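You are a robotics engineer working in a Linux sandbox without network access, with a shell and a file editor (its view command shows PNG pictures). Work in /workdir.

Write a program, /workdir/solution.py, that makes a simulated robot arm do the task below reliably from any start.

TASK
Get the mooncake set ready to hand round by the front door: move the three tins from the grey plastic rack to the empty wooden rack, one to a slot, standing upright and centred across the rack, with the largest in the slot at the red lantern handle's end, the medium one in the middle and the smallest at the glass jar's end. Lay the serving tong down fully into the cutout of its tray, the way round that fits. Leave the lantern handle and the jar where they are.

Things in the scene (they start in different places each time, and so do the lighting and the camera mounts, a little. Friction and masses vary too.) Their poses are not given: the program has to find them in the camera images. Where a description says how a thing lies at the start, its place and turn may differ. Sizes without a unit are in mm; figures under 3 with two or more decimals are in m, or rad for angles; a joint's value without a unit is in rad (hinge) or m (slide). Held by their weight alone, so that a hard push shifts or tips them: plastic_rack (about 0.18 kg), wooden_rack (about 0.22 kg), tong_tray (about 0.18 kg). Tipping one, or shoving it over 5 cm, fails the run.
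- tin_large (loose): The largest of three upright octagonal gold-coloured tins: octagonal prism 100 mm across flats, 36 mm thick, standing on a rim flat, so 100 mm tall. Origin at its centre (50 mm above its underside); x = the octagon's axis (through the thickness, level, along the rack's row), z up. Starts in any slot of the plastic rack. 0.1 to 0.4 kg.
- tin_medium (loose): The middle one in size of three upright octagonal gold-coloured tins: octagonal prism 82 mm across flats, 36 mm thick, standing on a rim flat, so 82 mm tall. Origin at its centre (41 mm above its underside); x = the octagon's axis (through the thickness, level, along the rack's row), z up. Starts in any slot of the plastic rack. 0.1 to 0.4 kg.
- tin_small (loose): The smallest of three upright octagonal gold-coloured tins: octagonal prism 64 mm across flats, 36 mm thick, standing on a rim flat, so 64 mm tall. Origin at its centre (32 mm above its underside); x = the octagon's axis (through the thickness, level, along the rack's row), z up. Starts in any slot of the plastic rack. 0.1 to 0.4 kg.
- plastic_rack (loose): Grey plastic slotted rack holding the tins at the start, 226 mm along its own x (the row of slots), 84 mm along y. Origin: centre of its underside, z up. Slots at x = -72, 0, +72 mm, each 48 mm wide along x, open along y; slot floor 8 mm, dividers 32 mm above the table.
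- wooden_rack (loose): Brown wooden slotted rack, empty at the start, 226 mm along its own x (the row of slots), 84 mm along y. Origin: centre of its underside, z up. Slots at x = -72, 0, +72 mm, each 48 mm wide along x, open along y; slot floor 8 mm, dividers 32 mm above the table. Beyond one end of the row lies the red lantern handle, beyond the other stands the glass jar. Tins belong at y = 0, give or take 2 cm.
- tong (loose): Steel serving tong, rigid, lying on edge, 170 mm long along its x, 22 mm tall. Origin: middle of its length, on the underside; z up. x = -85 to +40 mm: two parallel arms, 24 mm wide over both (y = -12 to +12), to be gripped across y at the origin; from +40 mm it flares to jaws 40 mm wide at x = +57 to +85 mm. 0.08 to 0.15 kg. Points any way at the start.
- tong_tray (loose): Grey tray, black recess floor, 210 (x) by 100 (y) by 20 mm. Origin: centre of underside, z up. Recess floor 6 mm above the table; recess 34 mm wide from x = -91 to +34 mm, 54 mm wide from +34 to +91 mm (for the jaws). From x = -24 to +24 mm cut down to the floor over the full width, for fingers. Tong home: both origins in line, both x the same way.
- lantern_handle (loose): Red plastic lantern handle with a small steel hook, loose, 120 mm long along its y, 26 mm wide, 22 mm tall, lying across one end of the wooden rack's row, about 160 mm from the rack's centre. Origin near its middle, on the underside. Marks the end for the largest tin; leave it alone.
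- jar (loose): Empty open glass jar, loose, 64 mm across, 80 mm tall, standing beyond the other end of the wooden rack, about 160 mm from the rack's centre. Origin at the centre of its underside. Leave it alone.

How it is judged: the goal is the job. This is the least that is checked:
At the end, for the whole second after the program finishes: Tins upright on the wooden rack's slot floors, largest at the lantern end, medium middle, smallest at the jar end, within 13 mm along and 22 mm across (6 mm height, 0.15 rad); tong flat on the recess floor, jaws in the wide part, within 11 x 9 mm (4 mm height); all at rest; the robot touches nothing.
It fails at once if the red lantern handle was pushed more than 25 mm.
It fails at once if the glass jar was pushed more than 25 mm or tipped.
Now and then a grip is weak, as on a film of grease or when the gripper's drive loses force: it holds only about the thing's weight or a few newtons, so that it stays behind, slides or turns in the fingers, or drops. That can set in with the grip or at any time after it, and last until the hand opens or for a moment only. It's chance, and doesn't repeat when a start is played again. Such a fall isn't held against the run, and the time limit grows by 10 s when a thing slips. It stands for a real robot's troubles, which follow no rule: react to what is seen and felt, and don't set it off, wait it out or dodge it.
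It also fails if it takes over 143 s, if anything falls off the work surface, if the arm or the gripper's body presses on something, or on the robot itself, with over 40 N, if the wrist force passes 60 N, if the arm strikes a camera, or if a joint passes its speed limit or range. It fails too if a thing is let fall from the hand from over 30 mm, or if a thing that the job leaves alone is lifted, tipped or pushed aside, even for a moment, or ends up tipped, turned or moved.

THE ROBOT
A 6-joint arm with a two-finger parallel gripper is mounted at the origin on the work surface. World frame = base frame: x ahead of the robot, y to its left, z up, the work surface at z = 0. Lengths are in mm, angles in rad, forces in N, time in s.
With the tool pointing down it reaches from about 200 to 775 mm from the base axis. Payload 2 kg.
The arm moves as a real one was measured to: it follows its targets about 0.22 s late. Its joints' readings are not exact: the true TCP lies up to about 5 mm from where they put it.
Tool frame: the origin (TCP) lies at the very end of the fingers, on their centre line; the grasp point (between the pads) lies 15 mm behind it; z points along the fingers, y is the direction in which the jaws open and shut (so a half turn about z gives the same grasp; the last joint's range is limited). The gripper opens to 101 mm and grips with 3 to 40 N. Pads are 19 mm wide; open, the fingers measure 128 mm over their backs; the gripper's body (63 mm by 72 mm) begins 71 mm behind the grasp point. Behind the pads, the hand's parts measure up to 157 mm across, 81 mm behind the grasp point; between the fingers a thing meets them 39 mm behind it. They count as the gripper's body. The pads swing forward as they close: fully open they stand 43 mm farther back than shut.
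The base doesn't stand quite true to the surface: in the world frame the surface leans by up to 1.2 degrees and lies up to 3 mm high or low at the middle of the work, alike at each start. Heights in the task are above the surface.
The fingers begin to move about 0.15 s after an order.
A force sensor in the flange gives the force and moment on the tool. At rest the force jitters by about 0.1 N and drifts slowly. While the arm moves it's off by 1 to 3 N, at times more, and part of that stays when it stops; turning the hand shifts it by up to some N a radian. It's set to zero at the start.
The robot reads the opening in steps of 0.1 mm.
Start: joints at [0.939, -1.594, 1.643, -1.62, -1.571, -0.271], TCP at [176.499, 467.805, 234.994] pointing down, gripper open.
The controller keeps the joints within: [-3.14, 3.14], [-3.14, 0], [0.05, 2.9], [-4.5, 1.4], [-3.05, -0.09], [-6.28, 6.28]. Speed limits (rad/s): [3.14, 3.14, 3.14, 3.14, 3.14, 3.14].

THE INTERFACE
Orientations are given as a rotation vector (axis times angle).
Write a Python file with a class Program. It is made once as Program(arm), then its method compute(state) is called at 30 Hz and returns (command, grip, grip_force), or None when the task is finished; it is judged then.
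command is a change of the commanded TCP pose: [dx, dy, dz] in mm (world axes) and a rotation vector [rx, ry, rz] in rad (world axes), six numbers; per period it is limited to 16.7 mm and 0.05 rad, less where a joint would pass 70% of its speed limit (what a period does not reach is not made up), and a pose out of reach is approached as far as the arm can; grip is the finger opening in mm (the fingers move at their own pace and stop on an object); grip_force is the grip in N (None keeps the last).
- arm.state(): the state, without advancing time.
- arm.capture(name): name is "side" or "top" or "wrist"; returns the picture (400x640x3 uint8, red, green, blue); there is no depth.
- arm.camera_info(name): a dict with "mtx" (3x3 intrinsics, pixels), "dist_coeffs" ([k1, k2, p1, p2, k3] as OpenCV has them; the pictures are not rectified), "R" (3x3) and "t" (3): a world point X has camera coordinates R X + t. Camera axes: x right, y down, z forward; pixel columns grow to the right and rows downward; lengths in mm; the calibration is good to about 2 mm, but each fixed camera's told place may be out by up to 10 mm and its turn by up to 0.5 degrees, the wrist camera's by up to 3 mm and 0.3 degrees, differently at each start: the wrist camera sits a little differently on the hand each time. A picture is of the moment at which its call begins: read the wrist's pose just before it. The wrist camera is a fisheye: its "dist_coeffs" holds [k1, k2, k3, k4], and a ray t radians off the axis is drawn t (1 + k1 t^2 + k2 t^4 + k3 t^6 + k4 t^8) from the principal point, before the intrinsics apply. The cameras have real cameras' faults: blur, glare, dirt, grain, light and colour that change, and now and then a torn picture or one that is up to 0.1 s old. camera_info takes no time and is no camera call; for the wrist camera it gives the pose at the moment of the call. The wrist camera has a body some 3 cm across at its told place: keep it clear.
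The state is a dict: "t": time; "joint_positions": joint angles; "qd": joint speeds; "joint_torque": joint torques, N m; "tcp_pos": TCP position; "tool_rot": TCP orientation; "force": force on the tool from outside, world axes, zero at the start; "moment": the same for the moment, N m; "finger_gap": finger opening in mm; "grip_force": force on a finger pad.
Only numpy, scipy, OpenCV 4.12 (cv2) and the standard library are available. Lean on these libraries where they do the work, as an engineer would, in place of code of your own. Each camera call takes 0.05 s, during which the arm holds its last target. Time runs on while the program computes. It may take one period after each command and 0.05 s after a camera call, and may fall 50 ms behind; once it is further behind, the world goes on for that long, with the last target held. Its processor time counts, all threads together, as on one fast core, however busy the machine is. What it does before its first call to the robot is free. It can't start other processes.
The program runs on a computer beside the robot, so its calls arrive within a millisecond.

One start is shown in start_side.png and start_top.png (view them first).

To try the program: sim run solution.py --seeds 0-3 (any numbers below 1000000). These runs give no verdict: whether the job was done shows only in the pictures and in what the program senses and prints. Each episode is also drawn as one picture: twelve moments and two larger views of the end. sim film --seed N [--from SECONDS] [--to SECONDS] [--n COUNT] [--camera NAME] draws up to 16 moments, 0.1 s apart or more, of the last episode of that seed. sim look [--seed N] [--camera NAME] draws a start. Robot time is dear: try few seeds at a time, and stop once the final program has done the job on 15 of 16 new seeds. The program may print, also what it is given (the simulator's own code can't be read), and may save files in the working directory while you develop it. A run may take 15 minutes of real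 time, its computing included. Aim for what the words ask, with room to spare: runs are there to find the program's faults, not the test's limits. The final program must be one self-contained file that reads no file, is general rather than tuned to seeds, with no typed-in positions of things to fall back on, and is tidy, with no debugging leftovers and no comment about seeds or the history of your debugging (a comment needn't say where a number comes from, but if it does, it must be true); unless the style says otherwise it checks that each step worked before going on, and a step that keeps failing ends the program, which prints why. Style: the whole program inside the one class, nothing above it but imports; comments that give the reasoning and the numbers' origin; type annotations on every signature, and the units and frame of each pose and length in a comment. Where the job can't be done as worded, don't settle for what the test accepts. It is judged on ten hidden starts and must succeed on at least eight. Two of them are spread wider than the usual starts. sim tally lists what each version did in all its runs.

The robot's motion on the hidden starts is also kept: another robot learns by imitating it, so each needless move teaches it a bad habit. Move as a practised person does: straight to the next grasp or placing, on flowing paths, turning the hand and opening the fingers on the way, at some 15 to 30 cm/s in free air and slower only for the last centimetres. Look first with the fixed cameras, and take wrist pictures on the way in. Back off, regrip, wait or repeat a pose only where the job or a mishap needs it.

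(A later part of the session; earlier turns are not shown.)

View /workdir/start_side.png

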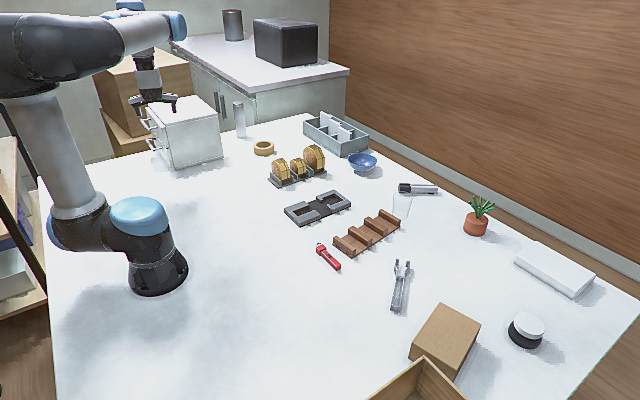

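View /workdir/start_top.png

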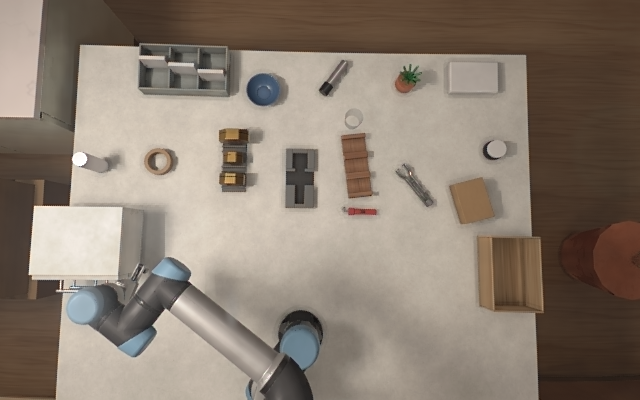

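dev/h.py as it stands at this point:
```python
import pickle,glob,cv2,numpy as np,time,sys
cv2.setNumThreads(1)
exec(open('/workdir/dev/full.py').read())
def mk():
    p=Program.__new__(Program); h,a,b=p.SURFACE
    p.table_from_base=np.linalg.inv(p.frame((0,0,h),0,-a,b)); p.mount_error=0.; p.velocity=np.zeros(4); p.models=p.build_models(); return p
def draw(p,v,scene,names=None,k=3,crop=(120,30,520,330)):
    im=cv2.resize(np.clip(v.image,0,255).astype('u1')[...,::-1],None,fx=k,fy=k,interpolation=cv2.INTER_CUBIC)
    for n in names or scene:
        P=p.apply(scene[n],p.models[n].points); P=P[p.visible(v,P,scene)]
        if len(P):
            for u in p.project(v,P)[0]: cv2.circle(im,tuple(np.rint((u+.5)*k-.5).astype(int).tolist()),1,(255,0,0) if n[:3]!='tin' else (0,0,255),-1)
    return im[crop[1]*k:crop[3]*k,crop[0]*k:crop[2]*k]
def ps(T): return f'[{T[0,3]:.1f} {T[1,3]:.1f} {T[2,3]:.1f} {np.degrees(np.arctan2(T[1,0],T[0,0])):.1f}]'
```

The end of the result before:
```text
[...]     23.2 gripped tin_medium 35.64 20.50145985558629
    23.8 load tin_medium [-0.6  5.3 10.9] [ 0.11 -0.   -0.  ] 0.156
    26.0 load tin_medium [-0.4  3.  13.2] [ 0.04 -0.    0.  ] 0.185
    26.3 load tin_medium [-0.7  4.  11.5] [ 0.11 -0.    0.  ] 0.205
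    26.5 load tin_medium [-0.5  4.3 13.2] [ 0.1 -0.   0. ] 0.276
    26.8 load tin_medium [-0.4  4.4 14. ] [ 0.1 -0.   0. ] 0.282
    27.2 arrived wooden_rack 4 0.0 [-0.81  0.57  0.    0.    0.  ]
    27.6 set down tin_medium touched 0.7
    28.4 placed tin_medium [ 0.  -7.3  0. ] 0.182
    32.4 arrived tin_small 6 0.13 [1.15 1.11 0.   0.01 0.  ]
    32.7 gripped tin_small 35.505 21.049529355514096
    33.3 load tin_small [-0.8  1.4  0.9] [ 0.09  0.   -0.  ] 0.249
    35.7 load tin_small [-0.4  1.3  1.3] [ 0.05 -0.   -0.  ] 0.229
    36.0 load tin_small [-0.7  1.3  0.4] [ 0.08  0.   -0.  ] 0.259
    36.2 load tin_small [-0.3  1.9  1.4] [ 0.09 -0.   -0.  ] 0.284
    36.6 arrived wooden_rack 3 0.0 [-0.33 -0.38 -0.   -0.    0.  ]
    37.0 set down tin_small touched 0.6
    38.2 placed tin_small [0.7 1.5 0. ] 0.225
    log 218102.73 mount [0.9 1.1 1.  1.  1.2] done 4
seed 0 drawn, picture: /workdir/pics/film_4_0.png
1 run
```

```bash
cd /workdir; cat > dev/show.py <<'E'
from h import *
def load(k): return pickle.load(open(sorted(glob.glob(f'/workdir/data/r_{k}*'))[-1],'rb'))
def view(p,q):
    p.velocity=q['vel']; p.mount_error=q['me']; v=p.make_view(q['cam'],q['im'],q['info'],q['st']); S=dict(q['scene'])
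    if q['held']: S[q['held']]=v.tool@q['grasp']
    return v,S
if __name__=='__main__':
    p=mk(); d=load(sys.argv[1]); I=[]
    for t in sys.argv[2:]:
        c={'t':'top','s':'side'}.get(t[0],'wrist'); t=float(t.lstrip('ts'))
        q=min([q for q in d['V'] if q['cam']==c],key=lambda q:abs(q['st']['t']-t)); v,S=view(p,q)
        im=draw(p,v,S,crop=(215,90,425,260)) if c=='wrist' else cv2.resize(draw(p,v,S,k=2,crop=(160,50,475,305)),(630,510))
        im=im.copy(); cv2.putText(im,f"{q['st']['t']:.1f}",(5,25),0,.8,(0,0,0),2); I.append(im)
    while len(I)%3: I.append(I[0]*0)
    cv2.imwrite('/workdir/m.png',np.vstack([np.hstack(I[i:i+3]) for i in range(0,len(I),3)]))
E
python3 dev/show.py 218102 4.2 5.6 7.5 9.2 13.8 17.2 19.0 23.8 26.8 28.4 36.2 38.2
```

View /workdir/m.png

View /workdir/pics/film_4_0.png

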